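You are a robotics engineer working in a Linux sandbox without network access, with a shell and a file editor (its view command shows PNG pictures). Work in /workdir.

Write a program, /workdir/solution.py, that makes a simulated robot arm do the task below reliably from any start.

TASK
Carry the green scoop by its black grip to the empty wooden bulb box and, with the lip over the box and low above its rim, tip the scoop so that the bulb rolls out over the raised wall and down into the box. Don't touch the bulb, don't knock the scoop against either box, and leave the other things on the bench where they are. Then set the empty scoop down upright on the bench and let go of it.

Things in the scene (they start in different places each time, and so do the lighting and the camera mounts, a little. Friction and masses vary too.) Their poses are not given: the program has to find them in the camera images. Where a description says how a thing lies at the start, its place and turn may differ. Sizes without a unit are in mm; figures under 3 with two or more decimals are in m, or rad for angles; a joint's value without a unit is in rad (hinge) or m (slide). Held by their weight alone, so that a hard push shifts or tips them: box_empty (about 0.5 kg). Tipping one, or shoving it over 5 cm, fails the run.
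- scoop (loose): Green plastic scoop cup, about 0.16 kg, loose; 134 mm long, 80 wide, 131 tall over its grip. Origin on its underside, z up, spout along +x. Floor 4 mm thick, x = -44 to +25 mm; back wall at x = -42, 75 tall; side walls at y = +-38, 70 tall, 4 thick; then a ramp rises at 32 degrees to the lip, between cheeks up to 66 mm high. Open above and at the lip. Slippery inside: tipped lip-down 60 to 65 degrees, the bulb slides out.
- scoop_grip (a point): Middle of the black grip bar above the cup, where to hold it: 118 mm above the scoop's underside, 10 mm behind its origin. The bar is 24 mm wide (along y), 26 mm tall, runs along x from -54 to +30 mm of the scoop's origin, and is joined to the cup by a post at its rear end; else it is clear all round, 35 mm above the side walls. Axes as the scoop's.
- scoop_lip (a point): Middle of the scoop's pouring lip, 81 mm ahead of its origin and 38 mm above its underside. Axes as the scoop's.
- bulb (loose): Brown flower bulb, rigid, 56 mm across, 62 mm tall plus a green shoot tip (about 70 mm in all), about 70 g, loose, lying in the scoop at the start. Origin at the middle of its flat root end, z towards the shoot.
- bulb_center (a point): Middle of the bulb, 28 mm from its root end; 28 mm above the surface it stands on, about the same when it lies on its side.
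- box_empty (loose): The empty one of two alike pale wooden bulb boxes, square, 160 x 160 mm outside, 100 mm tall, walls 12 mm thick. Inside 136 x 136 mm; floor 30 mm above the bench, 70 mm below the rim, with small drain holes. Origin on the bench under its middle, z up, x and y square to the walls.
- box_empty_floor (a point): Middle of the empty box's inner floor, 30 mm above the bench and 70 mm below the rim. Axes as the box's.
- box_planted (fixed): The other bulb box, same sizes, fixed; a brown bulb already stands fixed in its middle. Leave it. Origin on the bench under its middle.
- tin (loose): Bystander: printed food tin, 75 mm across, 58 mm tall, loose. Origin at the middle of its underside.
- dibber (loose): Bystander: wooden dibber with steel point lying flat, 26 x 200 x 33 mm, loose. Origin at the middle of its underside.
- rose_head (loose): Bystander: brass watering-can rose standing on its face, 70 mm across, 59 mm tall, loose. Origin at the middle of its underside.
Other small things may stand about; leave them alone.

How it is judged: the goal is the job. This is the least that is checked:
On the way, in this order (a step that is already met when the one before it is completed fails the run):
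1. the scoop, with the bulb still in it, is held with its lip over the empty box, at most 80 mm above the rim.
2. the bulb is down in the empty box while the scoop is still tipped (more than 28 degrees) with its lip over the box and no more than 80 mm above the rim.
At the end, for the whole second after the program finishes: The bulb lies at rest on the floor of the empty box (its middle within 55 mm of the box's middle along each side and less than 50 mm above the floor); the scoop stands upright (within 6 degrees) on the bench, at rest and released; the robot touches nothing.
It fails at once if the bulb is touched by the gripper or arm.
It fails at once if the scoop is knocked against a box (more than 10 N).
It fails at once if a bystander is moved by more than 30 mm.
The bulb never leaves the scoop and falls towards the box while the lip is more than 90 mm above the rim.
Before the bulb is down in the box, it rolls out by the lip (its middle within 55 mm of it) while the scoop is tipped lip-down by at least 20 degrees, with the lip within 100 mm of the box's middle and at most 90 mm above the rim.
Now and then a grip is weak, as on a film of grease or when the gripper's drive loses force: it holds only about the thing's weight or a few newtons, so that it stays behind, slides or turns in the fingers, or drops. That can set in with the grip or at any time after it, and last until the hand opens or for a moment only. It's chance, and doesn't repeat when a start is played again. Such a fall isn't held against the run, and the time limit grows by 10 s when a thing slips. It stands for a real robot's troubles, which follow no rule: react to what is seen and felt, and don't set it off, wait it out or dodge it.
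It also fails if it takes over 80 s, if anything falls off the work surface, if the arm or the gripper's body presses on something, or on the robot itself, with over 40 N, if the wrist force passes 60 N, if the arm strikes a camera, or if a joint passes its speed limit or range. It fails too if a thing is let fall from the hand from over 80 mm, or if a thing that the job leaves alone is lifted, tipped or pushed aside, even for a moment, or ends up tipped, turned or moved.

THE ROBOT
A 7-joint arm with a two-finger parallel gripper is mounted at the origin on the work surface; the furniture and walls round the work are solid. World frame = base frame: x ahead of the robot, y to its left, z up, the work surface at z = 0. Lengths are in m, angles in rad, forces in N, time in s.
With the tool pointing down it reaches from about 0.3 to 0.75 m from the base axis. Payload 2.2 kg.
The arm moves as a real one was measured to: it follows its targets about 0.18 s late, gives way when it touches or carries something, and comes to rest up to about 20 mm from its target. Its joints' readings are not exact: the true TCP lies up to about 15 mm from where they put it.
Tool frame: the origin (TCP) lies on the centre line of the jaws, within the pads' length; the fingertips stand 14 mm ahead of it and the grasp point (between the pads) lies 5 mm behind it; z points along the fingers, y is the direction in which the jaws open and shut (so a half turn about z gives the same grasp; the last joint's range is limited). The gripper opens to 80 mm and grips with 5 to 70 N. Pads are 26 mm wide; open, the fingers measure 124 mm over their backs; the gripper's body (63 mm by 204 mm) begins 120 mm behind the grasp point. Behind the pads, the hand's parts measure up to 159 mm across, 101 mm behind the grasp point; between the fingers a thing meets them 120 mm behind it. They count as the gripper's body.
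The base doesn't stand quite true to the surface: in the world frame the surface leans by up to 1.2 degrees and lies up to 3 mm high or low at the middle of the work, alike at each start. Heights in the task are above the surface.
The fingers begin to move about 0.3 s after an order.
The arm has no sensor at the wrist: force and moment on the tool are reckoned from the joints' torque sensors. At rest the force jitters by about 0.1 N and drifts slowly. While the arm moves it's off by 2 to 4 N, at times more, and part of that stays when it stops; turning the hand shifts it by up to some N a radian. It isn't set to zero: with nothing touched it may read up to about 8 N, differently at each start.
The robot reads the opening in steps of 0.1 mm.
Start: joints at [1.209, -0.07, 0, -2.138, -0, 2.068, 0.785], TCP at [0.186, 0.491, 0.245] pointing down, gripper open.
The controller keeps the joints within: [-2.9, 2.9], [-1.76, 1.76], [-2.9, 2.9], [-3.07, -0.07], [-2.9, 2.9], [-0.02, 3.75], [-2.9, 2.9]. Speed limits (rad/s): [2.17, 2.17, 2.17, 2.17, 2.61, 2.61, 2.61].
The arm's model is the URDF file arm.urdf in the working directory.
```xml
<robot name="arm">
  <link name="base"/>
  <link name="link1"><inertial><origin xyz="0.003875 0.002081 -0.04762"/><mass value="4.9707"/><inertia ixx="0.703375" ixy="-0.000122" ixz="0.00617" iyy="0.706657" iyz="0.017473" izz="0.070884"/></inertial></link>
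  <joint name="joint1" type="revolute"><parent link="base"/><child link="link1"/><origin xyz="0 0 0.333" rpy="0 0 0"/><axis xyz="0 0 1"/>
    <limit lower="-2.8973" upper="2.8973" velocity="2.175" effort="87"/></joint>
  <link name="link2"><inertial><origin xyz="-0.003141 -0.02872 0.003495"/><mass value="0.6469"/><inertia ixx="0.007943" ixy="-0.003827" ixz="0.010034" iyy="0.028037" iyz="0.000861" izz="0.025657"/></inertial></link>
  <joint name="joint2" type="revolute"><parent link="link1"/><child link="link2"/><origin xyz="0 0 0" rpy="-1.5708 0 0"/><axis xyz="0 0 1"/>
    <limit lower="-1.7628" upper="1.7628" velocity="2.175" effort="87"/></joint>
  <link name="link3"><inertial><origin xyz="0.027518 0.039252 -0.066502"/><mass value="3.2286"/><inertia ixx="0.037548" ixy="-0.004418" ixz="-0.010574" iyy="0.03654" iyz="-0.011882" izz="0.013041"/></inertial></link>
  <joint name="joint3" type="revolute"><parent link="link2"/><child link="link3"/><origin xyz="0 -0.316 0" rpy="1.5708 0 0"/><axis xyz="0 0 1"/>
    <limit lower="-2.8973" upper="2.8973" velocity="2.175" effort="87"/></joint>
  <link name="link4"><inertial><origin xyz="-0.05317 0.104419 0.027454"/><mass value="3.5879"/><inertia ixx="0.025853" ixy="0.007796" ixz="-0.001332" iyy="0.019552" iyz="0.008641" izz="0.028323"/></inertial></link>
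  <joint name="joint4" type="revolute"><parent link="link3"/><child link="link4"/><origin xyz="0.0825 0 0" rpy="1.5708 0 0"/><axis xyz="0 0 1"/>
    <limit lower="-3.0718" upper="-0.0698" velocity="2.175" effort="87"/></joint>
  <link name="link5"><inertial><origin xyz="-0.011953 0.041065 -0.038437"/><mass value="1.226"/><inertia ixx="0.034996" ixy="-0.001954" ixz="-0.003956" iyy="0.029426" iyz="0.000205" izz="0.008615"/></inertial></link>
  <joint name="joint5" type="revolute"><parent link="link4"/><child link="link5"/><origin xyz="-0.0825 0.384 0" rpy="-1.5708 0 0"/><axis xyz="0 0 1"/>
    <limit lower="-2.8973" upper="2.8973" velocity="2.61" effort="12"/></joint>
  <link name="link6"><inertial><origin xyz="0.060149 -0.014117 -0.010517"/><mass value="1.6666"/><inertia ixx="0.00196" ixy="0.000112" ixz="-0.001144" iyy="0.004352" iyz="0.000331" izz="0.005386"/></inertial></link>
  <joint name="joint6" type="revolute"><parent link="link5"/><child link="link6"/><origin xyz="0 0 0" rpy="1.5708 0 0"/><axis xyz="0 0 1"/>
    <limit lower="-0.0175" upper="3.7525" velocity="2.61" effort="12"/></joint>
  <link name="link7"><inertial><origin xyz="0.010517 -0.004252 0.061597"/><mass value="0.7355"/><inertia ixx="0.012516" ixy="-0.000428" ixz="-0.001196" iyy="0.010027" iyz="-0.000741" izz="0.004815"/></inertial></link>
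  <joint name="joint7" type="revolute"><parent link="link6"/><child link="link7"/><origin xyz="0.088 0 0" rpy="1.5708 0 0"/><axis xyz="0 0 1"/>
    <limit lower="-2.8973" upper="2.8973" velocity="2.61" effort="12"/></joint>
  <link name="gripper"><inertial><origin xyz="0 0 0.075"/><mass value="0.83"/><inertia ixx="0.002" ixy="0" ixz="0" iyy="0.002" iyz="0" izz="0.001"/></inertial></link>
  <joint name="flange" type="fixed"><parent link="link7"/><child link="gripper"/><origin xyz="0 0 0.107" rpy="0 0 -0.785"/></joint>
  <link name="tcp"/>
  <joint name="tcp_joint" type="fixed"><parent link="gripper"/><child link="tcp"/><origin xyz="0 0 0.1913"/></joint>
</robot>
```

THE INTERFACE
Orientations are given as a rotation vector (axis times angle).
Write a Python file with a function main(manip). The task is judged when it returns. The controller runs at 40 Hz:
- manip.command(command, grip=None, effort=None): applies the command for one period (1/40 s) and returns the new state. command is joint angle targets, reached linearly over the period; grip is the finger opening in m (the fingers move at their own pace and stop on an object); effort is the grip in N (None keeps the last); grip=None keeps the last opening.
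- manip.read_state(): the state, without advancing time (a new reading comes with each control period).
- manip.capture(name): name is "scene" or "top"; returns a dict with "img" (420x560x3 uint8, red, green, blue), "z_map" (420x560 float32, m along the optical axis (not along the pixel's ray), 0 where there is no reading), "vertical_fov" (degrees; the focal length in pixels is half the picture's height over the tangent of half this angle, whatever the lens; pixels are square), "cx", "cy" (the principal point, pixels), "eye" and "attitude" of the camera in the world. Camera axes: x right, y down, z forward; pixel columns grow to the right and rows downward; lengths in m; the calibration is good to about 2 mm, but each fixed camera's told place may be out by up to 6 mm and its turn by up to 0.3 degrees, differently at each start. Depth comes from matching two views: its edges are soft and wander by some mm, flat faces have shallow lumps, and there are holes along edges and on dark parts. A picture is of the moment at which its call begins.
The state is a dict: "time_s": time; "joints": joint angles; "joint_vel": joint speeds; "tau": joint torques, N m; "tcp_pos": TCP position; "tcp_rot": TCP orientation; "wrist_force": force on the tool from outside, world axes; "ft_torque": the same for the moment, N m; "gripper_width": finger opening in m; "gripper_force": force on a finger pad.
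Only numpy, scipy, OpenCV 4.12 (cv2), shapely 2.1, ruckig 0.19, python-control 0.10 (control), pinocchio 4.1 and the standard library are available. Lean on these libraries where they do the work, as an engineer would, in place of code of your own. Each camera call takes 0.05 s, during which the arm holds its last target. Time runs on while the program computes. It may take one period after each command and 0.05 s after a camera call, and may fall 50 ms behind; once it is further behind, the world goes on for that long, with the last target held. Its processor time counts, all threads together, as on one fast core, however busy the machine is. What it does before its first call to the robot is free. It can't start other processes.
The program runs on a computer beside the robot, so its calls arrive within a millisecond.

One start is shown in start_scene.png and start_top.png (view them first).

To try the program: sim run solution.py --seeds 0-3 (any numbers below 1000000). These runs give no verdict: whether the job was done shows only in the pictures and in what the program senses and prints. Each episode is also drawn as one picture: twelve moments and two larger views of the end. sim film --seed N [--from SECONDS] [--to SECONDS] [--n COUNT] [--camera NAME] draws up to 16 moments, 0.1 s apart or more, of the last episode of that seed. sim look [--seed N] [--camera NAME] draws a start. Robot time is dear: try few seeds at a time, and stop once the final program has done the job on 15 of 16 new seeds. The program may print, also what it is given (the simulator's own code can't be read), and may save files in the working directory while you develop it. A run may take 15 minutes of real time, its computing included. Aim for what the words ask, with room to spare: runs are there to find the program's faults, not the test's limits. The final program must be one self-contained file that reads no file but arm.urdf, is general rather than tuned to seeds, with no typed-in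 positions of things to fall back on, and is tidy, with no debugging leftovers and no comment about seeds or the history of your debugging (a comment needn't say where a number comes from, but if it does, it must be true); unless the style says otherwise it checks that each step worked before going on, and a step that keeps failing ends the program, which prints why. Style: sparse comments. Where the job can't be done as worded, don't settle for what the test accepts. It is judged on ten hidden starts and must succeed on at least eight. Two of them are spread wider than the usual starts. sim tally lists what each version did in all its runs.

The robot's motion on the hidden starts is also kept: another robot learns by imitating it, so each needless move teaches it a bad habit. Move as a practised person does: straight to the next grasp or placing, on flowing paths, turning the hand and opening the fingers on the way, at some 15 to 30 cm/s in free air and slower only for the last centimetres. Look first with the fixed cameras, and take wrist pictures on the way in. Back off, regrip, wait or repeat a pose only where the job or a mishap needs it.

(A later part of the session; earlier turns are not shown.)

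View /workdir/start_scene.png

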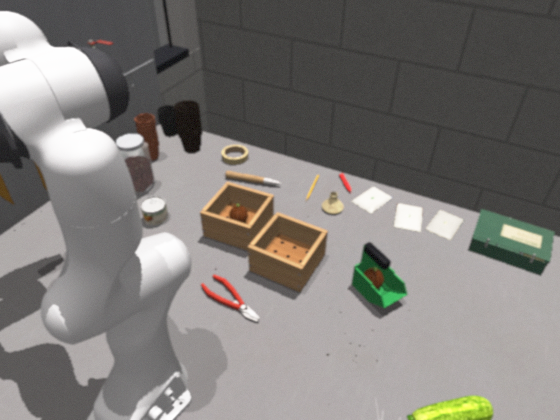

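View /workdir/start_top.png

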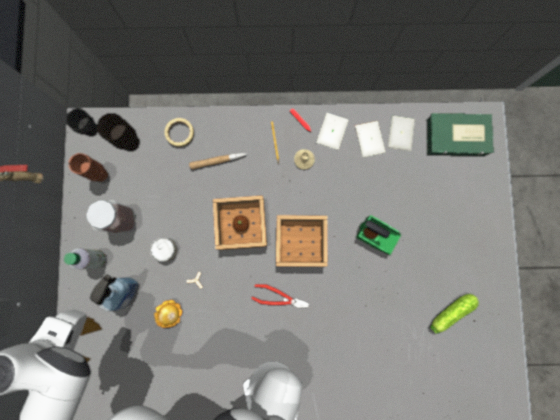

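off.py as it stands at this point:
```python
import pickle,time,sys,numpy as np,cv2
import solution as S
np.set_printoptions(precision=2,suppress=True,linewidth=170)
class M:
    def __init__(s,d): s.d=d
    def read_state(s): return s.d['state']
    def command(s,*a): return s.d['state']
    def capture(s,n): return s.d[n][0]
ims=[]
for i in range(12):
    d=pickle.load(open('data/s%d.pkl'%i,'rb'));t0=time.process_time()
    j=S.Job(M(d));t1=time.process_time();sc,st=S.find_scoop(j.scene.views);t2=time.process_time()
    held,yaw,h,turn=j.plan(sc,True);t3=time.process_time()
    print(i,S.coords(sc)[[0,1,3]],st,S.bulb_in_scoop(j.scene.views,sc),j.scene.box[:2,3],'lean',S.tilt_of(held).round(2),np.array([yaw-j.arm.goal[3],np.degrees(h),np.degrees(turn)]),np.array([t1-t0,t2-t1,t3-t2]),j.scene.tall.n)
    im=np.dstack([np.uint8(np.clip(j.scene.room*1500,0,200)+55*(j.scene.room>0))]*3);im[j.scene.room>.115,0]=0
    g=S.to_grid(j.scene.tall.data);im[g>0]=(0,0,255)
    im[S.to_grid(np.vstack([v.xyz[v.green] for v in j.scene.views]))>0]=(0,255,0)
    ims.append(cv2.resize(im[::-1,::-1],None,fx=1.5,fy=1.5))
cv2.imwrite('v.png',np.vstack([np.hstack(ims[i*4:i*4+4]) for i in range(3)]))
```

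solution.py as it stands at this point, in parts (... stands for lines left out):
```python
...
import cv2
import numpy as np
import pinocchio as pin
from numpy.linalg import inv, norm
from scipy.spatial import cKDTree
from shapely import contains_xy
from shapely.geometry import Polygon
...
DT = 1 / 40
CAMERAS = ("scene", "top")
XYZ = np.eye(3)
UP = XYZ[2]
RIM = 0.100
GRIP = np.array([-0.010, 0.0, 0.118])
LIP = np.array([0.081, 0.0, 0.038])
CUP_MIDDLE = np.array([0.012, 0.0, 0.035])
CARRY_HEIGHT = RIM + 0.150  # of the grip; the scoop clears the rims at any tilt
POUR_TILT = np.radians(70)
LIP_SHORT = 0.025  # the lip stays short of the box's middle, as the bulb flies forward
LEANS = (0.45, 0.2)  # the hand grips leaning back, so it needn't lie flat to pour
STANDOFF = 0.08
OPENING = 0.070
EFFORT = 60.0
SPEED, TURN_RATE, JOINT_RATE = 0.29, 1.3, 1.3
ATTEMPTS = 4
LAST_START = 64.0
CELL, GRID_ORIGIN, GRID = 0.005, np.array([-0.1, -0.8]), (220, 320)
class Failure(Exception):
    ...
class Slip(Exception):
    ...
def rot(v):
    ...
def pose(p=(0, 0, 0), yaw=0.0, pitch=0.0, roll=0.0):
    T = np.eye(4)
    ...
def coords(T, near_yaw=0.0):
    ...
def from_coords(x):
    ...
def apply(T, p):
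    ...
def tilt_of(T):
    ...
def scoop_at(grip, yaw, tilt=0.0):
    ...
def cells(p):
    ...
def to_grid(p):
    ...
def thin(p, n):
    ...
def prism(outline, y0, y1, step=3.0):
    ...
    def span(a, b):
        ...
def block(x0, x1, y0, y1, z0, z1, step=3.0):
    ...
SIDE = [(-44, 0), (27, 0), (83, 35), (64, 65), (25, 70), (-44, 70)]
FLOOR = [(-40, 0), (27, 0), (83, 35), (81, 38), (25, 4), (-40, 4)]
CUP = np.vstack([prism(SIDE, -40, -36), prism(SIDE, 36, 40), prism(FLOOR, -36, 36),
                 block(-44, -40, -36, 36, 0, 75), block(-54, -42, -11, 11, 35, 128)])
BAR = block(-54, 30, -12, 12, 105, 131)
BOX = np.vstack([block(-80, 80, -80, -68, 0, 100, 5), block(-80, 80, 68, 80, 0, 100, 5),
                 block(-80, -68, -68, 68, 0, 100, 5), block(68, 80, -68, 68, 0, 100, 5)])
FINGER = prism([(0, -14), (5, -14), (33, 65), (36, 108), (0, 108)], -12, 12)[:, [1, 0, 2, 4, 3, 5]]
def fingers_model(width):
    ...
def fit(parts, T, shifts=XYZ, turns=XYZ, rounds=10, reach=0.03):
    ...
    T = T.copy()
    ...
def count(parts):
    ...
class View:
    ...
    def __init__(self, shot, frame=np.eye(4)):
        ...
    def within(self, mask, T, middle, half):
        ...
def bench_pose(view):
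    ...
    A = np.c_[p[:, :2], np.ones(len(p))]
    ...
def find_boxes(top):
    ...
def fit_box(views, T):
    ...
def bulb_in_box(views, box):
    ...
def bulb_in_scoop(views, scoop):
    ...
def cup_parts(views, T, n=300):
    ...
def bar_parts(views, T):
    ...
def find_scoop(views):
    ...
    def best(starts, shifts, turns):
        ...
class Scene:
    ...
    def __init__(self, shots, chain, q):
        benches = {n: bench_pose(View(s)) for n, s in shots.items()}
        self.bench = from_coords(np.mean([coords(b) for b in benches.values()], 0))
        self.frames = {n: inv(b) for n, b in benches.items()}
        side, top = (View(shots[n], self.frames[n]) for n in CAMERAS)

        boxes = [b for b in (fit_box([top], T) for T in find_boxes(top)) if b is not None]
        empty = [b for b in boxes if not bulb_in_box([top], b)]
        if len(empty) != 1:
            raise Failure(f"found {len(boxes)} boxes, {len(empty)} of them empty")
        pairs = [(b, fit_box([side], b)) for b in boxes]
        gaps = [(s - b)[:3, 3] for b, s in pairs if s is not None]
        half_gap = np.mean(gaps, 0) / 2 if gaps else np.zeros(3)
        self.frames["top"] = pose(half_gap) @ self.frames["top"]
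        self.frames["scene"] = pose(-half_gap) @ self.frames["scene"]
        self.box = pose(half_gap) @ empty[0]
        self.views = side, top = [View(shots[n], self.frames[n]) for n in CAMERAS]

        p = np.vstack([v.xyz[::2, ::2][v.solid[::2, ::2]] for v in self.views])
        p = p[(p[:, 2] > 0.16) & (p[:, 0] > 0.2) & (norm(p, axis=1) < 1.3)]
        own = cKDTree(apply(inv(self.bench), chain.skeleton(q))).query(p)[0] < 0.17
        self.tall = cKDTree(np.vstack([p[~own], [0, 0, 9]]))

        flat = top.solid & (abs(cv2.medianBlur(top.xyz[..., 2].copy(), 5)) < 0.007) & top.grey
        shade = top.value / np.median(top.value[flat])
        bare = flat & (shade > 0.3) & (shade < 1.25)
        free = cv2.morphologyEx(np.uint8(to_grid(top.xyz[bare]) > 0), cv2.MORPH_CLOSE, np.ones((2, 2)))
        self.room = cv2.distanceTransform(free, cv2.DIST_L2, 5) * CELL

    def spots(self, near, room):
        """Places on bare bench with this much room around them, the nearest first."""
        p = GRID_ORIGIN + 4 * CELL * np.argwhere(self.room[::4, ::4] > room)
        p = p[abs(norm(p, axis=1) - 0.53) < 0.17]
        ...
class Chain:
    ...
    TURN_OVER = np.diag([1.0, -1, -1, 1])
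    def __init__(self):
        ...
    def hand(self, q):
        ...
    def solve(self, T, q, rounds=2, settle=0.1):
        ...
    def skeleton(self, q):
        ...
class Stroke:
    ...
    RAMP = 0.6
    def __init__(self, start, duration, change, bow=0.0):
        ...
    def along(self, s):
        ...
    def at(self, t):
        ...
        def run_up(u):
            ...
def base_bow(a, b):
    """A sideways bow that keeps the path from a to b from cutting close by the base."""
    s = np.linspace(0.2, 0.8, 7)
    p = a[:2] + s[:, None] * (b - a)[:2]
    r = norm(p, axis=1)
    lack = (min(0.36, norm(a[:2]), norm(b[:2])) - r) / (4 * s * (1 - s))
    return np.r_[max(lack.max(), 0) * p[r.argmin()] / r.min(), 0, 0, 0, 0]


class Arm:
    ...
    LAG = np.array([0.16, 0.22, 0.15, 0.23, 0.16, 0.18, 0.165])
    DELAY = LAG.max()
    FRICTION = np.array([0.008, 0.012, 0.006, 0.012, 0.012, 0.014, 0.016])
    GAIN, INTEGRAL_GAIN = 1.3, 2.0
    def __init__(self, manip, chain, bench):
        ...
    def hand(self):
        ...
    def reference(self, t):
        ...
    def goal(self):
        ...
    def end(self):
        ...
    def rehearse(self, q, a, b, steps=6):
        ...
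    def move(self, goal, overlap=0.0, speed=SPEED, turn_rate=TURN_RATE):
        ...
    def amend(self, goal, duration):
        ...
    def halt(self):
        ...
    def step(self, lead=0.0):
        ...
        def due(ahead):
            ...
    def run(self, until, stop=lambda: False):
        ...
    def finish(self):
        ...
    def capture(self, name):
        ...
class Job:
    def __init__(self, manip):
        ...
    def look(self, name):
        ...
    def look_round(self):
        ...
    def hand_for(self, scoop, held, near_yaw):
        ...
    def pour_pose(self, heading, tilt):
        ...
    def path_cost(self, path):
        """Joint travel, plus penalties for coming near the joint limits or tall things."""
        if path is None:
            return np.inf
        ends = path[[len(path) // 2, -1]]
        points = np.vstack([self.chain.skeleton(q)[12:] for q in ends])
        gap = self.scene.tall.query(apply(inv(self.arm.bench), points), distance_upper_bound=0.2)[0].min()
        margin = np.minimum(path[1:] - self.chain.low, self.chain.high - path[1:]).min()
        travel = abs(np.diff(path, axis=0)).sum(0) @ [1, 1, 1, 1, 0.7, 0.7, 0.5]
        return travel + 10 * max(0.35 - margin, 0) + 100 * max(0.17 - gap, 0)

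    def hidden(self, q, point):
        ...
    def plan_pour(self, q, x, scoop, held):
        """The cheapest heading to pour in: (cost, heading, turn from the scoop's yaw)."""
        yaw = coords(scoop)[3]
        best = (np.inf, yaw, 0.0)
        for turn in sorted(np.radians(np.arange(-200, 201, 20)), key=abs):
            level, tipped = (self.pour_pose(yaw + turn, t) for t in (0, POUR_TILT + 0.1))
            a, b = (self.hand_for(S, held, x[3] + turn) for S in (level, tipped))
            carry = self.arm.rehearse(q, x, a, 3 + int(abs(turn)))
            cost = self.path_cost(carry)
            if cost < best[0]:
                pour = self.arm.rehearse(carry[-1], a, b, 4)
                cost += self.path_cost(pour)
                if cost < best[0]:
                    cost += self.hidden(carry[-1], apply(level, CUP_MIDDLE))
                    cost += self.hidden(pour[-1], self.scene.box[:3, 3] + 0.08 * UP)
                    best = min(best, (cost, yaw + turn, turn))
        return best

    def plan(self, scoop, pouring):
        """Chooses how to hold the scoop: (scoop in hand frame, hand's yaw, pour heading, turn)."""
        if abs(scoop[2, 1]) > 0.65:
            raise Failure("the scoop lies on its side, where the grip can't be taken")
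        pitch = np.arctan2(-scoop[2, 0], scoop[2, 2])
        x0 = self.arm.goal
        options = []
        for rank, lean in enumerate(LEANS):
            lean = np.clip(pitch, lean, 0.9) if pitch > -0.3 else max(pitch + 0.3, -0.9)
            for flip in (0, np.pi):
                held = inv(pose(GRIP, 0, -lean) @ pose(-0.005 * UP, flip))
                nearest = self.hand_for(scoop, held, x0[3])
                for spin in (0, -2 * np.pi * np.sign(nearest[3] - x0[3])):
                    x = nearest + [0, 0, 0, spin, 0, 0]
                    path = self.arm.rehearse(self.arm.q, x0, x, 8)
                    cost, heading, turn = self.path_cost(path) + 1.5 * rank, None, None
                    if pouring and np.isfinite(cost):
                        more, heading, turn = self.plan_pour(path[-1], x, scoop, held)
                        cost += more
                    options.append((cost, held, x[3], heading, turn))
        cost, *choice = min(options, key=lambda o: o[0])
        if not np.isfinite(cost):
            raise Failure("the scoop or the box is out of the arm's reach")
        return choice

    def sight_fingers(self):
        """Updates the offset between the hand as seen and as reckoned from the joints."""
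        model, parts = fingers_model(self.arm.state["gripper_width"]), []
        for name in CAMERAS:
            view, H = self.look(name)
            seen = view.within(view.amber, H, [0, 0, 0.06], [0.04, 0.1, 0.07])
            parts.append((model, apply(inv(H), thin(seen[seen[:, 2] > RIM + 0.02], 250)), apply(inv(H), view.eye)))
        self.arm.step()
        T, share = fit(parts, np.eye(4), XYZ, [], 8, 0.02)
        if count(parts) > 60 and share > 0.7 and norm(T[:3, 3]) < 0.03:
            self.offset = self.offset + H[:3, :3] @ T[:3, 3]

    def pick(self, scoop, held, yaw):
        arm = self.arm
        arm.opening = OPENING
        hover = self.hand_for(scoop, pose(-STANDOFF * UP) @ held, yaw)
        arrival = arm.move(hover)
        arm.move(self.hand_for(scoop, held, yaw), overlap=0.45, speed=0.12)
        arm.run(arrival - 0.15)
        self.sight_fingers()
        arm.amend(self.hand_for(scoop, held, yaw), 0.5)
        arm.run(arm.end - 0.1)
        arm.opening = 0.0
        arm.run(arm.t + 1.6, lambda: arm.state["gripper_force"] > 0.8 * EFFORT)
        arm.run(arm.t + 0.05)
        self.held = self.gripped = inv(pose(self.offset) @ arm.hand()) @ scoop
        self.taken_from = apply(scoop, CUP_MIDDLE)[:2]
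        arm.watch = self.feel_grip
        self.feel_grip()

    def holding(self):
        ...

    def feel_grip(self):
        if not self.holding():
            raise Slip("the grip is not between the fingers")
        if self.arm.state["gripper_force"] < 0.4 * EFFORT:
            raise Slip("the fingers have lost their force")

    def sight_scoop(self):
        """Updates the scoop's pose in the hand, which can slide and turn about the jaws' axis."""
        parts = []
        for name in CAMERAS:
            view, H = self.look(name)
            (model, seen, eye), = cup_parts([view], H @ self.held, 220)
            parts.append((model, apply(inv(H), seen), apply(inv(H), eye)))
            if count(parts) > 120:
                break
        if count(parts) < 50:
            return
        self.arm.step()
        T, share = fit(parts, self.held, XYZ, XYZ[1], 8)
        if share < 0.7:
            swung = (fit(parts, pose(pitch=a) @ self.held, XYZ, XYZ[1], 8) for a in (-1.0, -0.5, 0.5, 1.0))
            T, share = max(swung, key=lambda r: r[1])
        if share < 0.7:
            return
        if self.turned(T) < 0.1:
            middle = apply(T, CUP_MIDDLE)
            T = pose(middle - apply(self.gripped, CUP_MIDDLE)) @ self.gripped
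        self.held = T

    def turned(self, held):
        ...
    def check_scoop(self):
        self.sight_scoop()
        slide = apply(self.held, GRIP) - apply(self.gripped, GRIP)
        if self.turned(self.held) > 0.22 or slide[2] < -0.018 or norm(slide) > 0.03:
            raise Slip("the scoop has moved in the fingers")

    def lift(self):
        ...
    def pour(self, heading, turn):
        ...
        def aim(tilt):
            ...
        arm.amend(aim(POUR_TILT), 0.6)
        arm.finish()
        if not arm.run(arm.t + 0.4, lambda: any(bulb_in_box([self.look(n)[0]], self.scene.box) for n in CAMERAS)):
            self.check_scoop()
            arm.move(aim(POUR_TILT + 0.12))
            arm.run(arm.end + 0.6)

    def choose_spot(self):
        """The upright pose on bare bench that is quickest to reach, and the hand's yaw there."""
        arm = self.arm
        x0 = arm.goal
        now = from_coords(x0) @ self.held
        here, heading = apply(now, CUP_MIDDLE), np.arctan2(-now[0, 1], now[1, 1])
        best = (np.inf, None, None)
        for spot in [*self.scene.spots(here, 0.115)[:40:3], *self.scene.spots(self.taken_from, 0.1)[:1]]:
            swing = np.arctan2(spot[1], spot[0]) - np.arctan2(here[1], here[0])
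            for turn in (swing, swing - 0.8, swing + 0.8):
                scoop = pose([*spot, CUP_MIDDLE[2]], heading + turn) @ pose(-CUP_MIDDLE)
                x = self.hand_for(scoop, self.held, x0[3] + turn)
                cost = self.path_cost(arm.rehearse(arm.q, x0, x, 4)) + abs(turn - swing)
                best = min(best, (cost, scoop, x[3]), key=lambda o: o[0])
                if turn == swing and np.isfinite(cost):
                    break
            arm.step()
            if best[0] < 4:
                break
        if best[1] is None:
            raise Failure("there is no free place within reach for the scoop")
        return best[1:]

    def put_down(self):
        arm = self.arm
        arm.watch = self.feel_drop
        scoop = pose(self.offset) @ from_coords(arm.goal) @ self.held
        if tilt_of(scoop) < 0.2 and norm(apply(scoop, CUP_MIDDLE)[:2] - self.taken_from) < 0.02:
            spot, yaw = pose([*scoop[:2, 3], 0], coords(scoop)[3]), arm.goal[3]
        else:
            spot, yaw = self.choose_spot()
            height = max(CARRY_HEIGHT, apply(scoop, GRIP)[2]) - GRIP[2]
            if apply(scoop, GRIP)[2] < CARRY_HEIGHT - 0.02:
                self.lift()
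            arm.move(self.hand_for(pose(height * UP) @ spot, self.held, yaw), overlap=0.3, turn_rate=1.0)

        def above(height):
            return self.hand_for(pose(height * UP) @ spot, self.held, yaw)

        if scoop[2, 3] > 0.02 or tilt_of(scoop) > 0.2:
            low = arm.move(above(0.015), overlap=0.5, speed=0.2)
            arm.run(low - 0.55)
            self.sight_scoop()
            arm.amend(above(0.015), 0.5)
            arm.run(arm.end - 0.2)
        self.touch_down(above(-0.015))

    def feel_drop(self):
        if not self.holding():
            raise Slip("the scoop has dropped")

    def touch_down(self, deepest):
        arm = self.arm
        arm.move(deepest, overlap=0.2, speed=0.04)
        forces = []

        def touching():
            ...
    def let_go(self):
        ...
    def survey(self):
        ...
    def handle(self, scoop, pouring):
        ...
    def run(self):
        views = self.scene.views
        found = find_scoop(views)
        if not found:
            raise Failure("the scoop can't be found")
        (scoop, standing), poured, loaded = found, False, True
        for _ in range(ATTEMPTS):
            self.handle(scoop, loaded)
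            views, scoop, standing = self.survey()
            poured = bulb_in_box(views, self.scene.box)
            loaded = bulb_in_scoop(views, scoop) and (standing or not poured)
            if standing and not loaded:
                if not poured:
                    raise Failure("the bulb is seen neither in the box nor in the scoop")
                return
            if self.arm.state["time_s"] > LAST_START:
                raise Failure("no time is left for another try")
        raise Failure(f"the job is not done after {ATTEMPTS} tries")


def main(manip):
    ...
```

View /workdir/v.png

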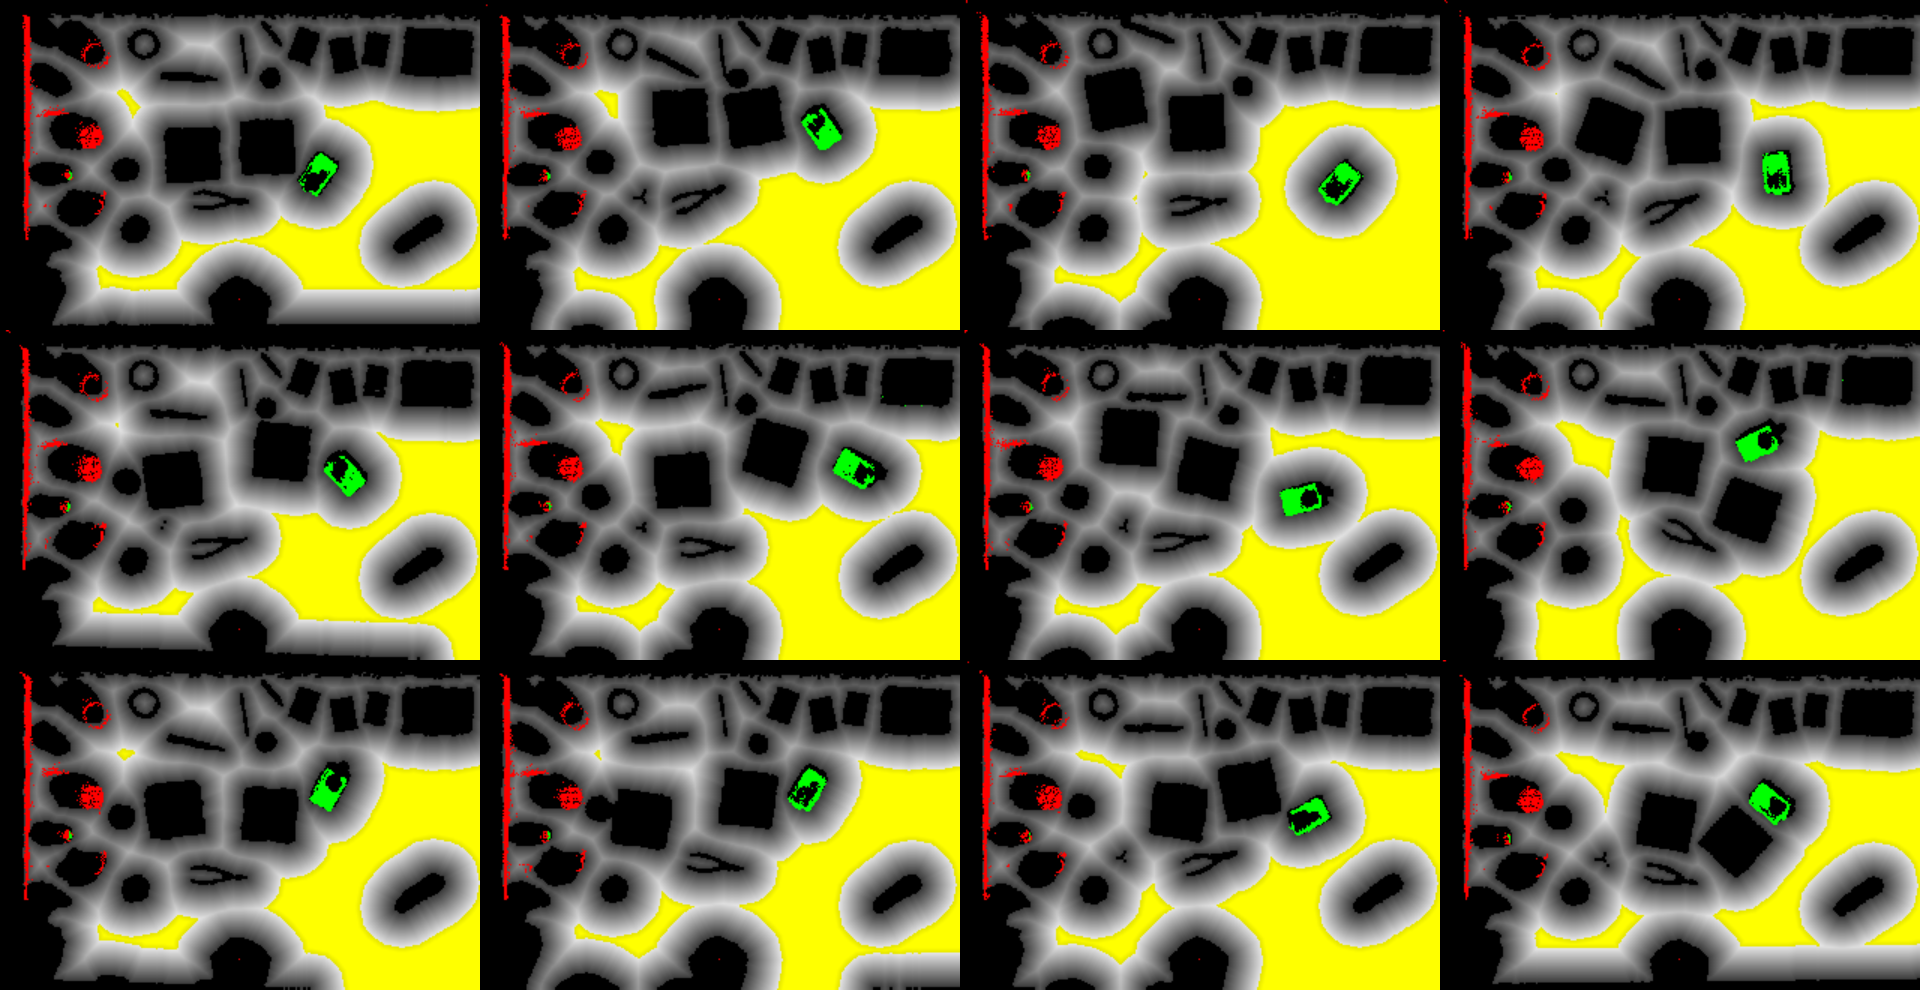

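```bash
cd /workdir; cat > off2.py <<'E'
exec(open('off.py').read().split('ims=[]')[0])
from numpy.linalg import inv
for i in (5,6):
  d=pickle.load(open('data/s%d.pkl'%i,'rb'));j=S.Job(M(d));sc,_=S.find_scoop(j.scene.views);x0=j.arm.goal
  for lean in (.45,):
   for flip in (0,np.pi):
    held=inv(S.pose(S.GRIP,0,-lean)@S.pose(-.005*S.UP,flip));x=j.hand_for(sc,held,x0[3]);p=j.arm.rehearse(j.arm.q,x0,x,8)
    print(i,lean,flip,x[3]-x0[3],j.path_cost(p),None if p is None else p[-1])
    if p is None: continue
    yaw=S.coords(sc)[3]
    for turn in np.radians(np.arange(-80,201,20)):
        lv,tp=(j.pour_pose(yaw+turn,t) for t in (0,S.POUR_TILT+.1));a,b=(j.hand_for(s,held,x[3]+turn) for s in (lv,tp))
        c=j.arm.rehearse(p[-1],x,a,3+int(abs(turn)))
        if c is None: continue
        r=j.arm.rehearse(c[-1],a,b,4)
        if r is None: print(round(np.degrees(yaw+turn)),'no pour');continue
        print(round(np.degrees(yaw+turn)),np.array([j.path_cost(c),j.path_cost(r)]),j.hidden(c[-1],S.apply(lv,S.CUP_MIDDLE)),j.hidden(r[-1],j.scene.box[:3,3]+.08*S.UP),c[-1],r[-1],j.scene.tall.query(j.chain.skeleton(r[-1])[12:])[0].min().round(2))
E
python3 off2.py
```

```text
5 0.45 0 -0.14694345986543222 9.87604791965938 [-0.88  0.77 -0.02 -1.28  0.45  1.84 -1.35]
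-19 [10.03  6.  ] False False [-0.1  -0.85  0.69 -2.83  0.27  2.43  1.43] [ 0.02  0.72 -0.01 -1.11  0.32  1.02  1.19] 0.39
1 [9.27 6.34] False False [-0.05 -0.96  0.5  -2.97  0.44  2.48  0.83] [ 0.14  0.89  0.   -0.8   0.13  0.84  0.96] 0.34
21 [8.34 6.7 ] True False [-0.14 -0.94  0.33 -2.97  0.59  2.44  0.16] [ 0.28  0.91  0.   -0.76 -0.09  0.81  0.67] 0.3
41 [6.06 6.18] True False [-0.23 -0.74  0.17 -2.84  0.63  2.34 -0.41] [ 0.4   0.76  0.01 -1.04 -0.29  0.97  0.43] 0.26
61 [3.9  5.29] True False [-0.3  -0.49  0.09 -2.63  0.6   2.2  -0.84] [ 0.51  0.57  0.02 -1.37 -0.45  1.18  0.25] 0.24
81 [3.07 4.26] False False [-0.31 -0.23  0.06 -2.37  0.53  2.04 -1.14] [ 0.59  0.36  0.04 -1.7  -0.6   1.4   0.11] 0.23
101 [2.45 3.74] False False [-0.27 -0.    0.06 -2.08  0.43  1.87 -1.37] [ 0.63  0.15  0.06 -2.03 -0.75  1.63 -0.01] 0.22
121 [2.22 4.08] False False [-0.19  0.21  0.04 -1.79  0.34  1.7  -1.57] [ 0.62 -0.08  0.09 -2.33 -0.91  1.89 -0.14] 0.22
141 [2.38 4.95] False False [-0.1   0.4   0.04 -1.5   0.24  1.54 -1.77] [ 0.5  -0.32  0.14 -2.61 -1.09  2.2  -0.3 ] 0.23
161 [2.84 6.92] False False [ 0.01  0.57  0.05 -1.23  0.14  1.39 -1.97] [ 0.17 -0.55  0.26 -2.83 -1.26  2.69 -0.52] 0.25
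181 no pour
201 no pour
221 no pour
5 0.45 3.141592653589793 2.994649193724361 inf None
6 0.45 0 0.6353235289569605 8.86491060771102 [-0.78  0.54 -0.03 -1.61  0.23  1.75 -1.95]
26 no pour
46 no pour
66 no pour
86 no pour
106 [2.22 7.41] False False [-0.05  0.43  0.04 -1.48  0.42  1.77 -1.19] [ 0.7   0.61 -0.01 -1.34 -0.78  1.52 -0.22] 0.13
126 [2.93 4.29] False False [-0.01  0.8   0.04 -0.86  0.34  1.42 -1.37] [ 0.7   0.33 -0.   -1.79 -0.93  1.87 -0.3 ] 0.2
6 0.45 3.141592653589793 -2.5062691246328335 5.309742449403082 [-0.77  0.54 -0.04 -1.61  0.24  1.75  1.19]
66 no pour
86 no pour
106 no pour
126 no pour
286 [5.6  3.39] False False [ 0.65  0.54  0.04 -1.31 -0.44  1.66 -0.29] [-0.04  0.5   0.   -1.51  0.82  1.64 -1.33] 0.36
306 [3.79 4.09] False True [ 0.65  0.26  0.04 -1.76 -0.5   1.94 -0.51] [-0.02  0.88  0.01 -0.88  0.7   1.24 -1.37] 0.35
```

```bash
cd /workdir; python3 - <<'E'
s=open('solution.py').read()
s=s.replace("return travel + 10 * max(0.35 - margin, 0) + 100 * max(0.17 - gap, 0)","return travel + 10 * max(0.22 - margin, 0) + 100 * max(0.17 - gap, 0)")
s=s.replace("cost = self.path_cost(carry)\n","cost = self.path_cost(carry) + 1.2 * abs(turn)\n")
s=s.replace("self.path_cost(path) + 1.5 * rank, None, None","self.path_cost(path) + 0.4 * abs(x[3] - x0[3]) + 2 * rank, None, None")
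s=s.replace("min(0.36, norm","min(0.40, norm")
s=s.replace("""        free = cv2.morphologyEx(np.uint8(to_grid(top.xyz[bare]) > 0), cv2.MORPH_CLOSE, np.ones((2, 2)))
        self.room = cv2.distanceTransform(free, cv2.DIST_L2, 5) * CELL

    def spots(self, near, room):
        \"\"\"Places on bare bench with this much room around them, the nearest first.\"\"\"
        p = GRID_ORIGIN + 4 * CELL * np.argwhere(self.room[::4, ::4] > room)
""","""        self.bare = to_grid(top.xyz[bare]) > 0
        self.room = None

    def vacate(self, scoop):
        \"\"\"Maps the room on the bench, counting as bare what the scoop covers or hides.\"\"\"
        eye = self.views[1].eye
        p = apply(scoop, np.vstack([CUP[::5, :3], BAR[::5, :3]]))
        hidden = eye + (p - eye) * (eye[2] / (eye[2] - p[:, 2:]))
        covered = cv2.dilate(np.uint8(to_grid(np.vstack([p, hidden])) > 0), np.ones((7, 7)))
        free = cv2.morphologyEx(covered | self.bare, cv2.MORPH_CLOSE, np.ones((2, 2)))
        self.room = cv2.distanceTransform(free, cv2.DIST_L2, 5) * CELL

    def spots(self, near, room):
        \"\"\"Places on bare bench with this much room around them, the nearest first.\"\"\"
        p = GRID_ORIGIN + 4 * CELL * np.argwhere(self.room[::4, ::4] > room)
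""")
s=s.replace("        (scoop, standing), poured, loaded = found, False, True\n","        scoop, loaded = found[0], True\n        self.scene.vacate(scoop)\n")
s=s.replace("self.scene.spots(here, 0.115)","self.scene.spots(here, 0.125)")
open('solution.py','w').write(s)
s=open('off.py').read().replace("held,yaw,h","j.scene.vacate(sc);held,yaw,h");open('off.py','w').write(s)
E
OMP_NUM_THREADS=1 OPENBLAS_NUM_THREADS=1 python3 off.py
cat > devtail.py <<'E'

# ---- development wrapper: logs, and optional injected faults
import pickle, os, time
np.set_printoptions(precision=1,suppress=True,linewidth=170)
_main=main;LOG=[];CAP=[];EV=[];JOB=[]
class Wrap:
    def __init__(s,m): s.m=m;s.t0=None
    def read_state(s): return s.m.read_state()
    def capture(s,n):
        st=s.m.read_state();c=s.m.capture(n);CAP.append((n,st,c));return c
    def command(s,q,g=None,e=None):
        t=s.m.read_state()['time_s']
        if FAULT and s.t0 is None and len(EV) and any(x[0]==FAULT[0] for x in EV): s.t0=t+FAULT[1]
        if s.t0 is not None and s.t0<=t<s.t0+FAULT[2]:
            if g: s.t0=-99
            elif FAULT[3]=='weak': e=5
            else: g=FAULT[3]
        st=s.m.command(q,g,e)
        if FAULT and FAULT[4] and st['gripper_force']>1: st=dict(st,gripper_force=60.)
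        a=JOB[0].arm if JOB else None
        LOG.append((q,st,a.reference(a.t+DT-a.DELAY) if a else np.zeros(6)));return st
def _trace(name):
    f=getattr(Job,name)
    def g(self,*a,**k):
        if not JOB: JOB.append(self)
        t=self.arm.state['time_s'];EV.append((name,t));off=self.offset.copy()
        r=f(self,*a,**k);x=''
        if name=='sight_fingers': x=(self.offset-off)*1e3
        if name=='sight_scoop': x=((apply(self.held,GRIP)-apply(self.gripped,GRIP))*1e3,round(np.degrees(self.turned(self.held))))
        if name=='plan': x=('lean',round(tilt_of(r[0]),2),'spin',round(r[1]-self.arm.goal[3],2),r[2] and np.degrees(r[2:]),coords(a[0])[:3]*1e3,np.degrees(coords(a[0])[3:]))
        if name=='choose_spot': x=coords(r[0])[:2]*1e3
        if name=='touch_down': x=((self.arm.hand()[2,3]-a[0][2]-.015)*1e3).round(1)
        if name=='survey': x=(coords(r[1])[:3]*1e3,np.degrees(coords(r[1])[3:]),r[2],bulb_in_box(r[0],self.scene.box),bulb_in_scoop(r[0],r[1]))
        if x is not None and not isinstance(x,str): print('%.1f'%t,name,*(x if isinstance(x,tuple) else (x,)),FITS[-1] if name.startswith('sight') else '')
        return r
    setattr(Job,name,g)
FITS=[];_fit=fit
def fit(parts,*a,**k):
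    r=_fit(parts,*a,**k);FITS.append('n=%s s=%.2f'%([len(p[1]) for p in parts],r[1]));return r
for _n in 'plan pick sight_fingers sight_scoop pour choose_spot put_down touch_down let_go survey'.split(): _trace(_n)
def main(manip):
    try: _main(Wrap(manip))
    finally:
        j=JOB[0];fn='data/r_%d_%d.pkl'%tuple(j.scene.box[:2,3]*100);print(fn)
        pickle.dump(dict(log=LOG,cap=CAP,ev=EV,frames=j.scene.frames,bench=j.scene.bench,box=j.scene.box,offset=j.offset),open(fn,'wb'))
E
cat > mk.sh <<'E'
(cat solution.py; echo "FAULT=${1:-None}"; cat devtail.py) > dev.py
E
sh mk.sh; sim run dev.py --seeds 0-2
```

```text
0 [ 0.4  -0.25 -0.62] True True [ 0.5  -0.09] lean 0.2 [ -1.83 -75.74 -40.  ] [1.   0.09 0.16] 4570
1 [ 0.58 -0.33 -2.53] True True [ 0.59 -0.12] lean 0.45 [  -0.6  -105.22   40.  ] [0.6  0.1  0.09] 4246
2 [ 0.37 -0.46 -0.71] True True [0.57 0.  ] lean 0.45 [ -1.92  79.22 120.  ] [0.42 0.1  0.13] 4429
3 [ 0.41 -0.33  0.09] True True [ 0.53 -0.05] lean 0.45 [-1.12 65.29 60.  ] [0.46 0.12 0.15] 4644
4 [ 0.53 -0.34 -2.39] True True [ 0.58 -0.14] lean 0.45 [  -0.45 -116.71   20.  ] [0.43 0.12 0.14] 4240
5 [ 0.53 -0.47  1.06] True True [0.49 0.11] lean 0.45 [ -0.15 100.86  40.  ] [0.44 0.13 0.2 ] 4904
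6 [ 0.44 -0.36  1.84] True True [0.62 0.21] lean 0.45 [  0.64 125.68  20.  ] [0.42 0.13 0.17] 5055
7 [ 0.63 -0.28  1.99] True True [0.53 0.02] lean 0.2 [  0.78 114.1    0.  ] [0.48 0.13 0.2 ] 3832
8 [ 0.58 -0.3   2.63] True True [0.49 0.2 ] lean 0.45 [ -1.72 170.6   20.  ] [0.4  0.1  0.19] 4425
9 [ 0.55 -0.29 -0.55] True True [ 0.52 -0.1 ] lean 0.45 [ -1.76 -71.4  -40.  ] [0.39 0.11 0.17] 4859
10 [ 0.47 -0.34 -1.12] True True [0.49 0.06] lean 0.45 [  0.82 -63.92   0.  ] [0.41 0.1  0.17] 3667
11 [ 0.51 -0.31  0.87] True True [0.45 0.03] lean 0.45 [-0.33 90.1  40.  ] [0.41 0.11 0.17] 4373
seed 0: ran (17.29 s, 0.74 s of it while the program computed)
  peaks (forces smoothed over 0.04 s; joint_speed as a share of its limit): {'wrist_N': 8.52, 'joint_speed': 0.52}
  printed:
    0.5 plan lean 0.2 spin -1.84 [-76.1 -40. ] [ 403.9 -249.4    0. ] [-36.1   0.    0. ] 
    3.8 sight_fingers [  3.    2.8 -12.9] n=[137, 0] s=0.99
    6.6 sight_scoop [ 3.7  2.2 -2.5] 0 n=[170] s=0.95
    7.4 sight_scoop [ 7.  -1.5  4.8] 0 n=[205] s=0.88
    9.0 sight_scoop [10.2  0.4  7.7] 10 n=[103, 0] s=0.96
    10.5 choose_spot [ 502.7 -308.3] 
    12.7 sight_scoop [ 4.5 -3.3  1.1] 0 n=[195] s=0.96
    13.1 touch_down 4.6 
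    15.7 survey [ 509.9 -305.1    0. ] [-102.    0.    0.] True True False 
    done: the bulb is in the box and the scoop stands on the bench
    data/r_49_-9.pkl
seed 1: ran (17.83 s, 0.83 s of it while the program computed)
  peaks (forces smoothed over 0.04 s; joint_speed as a share of its limit): {'wrist_N': 9.95, 'joint_speed': 0.53}
  printed:
    0.5 plan lean 0.45 spin -0.61 [-105.7   40. ] [ 580.5 -332.6    0. ] [-145.7    0.     0. ] 
    4.3 sight_fingers [  0.8  13.8 -10.5] n=[210, 212] s=0.88
    7.1 sight_scoop [-2.4 -0.5  1.2] 0 n=[202] s=0.96
    7.8 sight_scoop [-6.1  1.8  2.4] 0 n=[200] s=0.95
    9.4 sight_scoop [-8.   1.1  3.5] 0 n=[192] s=0.97
    10.9 choose_spot [ 406.8 -190.1] 
    13.0 sight_scoop [-6.6  3.   2. ] 0 n=[214] s=0.98
    13.4 touch_down 1.0 
    16.1 survey [ 413.1 -190.6    0. ] [-124.7    0.     0. ] True True False 
    done: the bulb is in the box and the scoop stands on the bench
    data/r_59_-11.pkl
seed 2: ran (21.02 s, 0.78 s of it while the program computed)
  peaks (forces smoothed over 0.04 s; joint_speed as a share of its limit): {'wrist_N': 8.04, 'joint_speed': 0.49}
  printed:
    0.6 plan lean 0.45 spin -1.92 [ 79.3 120. ] [ 374.2 -457.     0. ] [-40.7   0.    0. ] 
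    4.5 sight_fingers [ 2.2 11.2  0.1] n=[0, 117] s=0.98
    9.7 sight_scoop [ 4.3 -0.3 -0.1] 0 n=[214] s=0.95
    11.2 sight_scoop [ 6.2 -2.8  8.3] 0 n=[203] s=0.93
    12.8 sight_scoop [7.8 1.2 6.4] 0 n=[220] s=0.96
    14.3 choose_spot [ 554.8 -230.8] 
    16.4 sight_scoop [ 6.6 -2.4  3.1] 0 n=[218] s=0.97
    16.8 touch_down 3.4 
    19.4 survey [ 556.2 -232.7    0. ] [65.4 -0.   0. ] True True False 
    done: the bulb is in the box and the scoop stands on the bench
    data/r_57_0.pkl
seed 0 drawn, picture: /workdir/pics/film_17_0.png
seed 1 drawn, picture: /workdir/pics/film_17_1.png
seed 2 drawn, picture: /workdir/pics/film_17_2.png
3 run
```

View /workdir/pics/film_17_0.png

```bash
cd /workdir; cat > pl.py <<'E'
import sys,pickle,numpy as np,matplotlib; matplotlib.use('Agg'); import matplotlib.pyplot as plt
import solution as S
ch=S.Chain();F=sys.argv[1:]
fig,ax=plt.subplots(6,len(F),figsize=(22,17),squeeze=False)
for c,f in enumerate(F):
    d=pickle.load(open(f,'rb'));L=d['log'][2:]
    t=np.array([l[1]['time_s'] for l in L]);x=np.array([S.coords(np.linalg.inv(d['bench'])@ch.hand(np.array(l[1]['joints']))) for l in L]);r=np.array([l[2] for l in L])
    x[:,3]=np.unwrap(x[:,3])
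    ax[0,c].plot(t,x[:,:3]);ax[1,c].plot(t,(x-r)[:,:3]*1e3);ax[1,c].plot(t,np.degrees(x-r)[:,3:],':');ax[1,c].set_ylim(-20,20)
    ax[2,c].plot(t[1:],np.linalg.norm(np.diff(x[:,:3],axis=0),axis=1)/np.diff(t));ax[2,c].plot(t[1:],np.diff(t),'r')
    ax[3,c].plot(t,[l[0] for l in L]);ax[4,c].plot(t,[l[1]['wrist_force'] for l in L]);ax[5,c].plot(t,[[l[1]['gripper_force'],l[1]['gripper_width']*1e3] for l in L])
    for a in ax[:,c]: a.grid()
    for n,te in d['ev']: ax[5,c].text(te,30,n,rotation=90)
plt.tight_layout();plt.savefig('v.png',dpi=88)
E
python3 pl.py data/r_49_-9.pkl data/r_59_-11.pkl data/r_57_0.pkl
```

View /workdir/v.png

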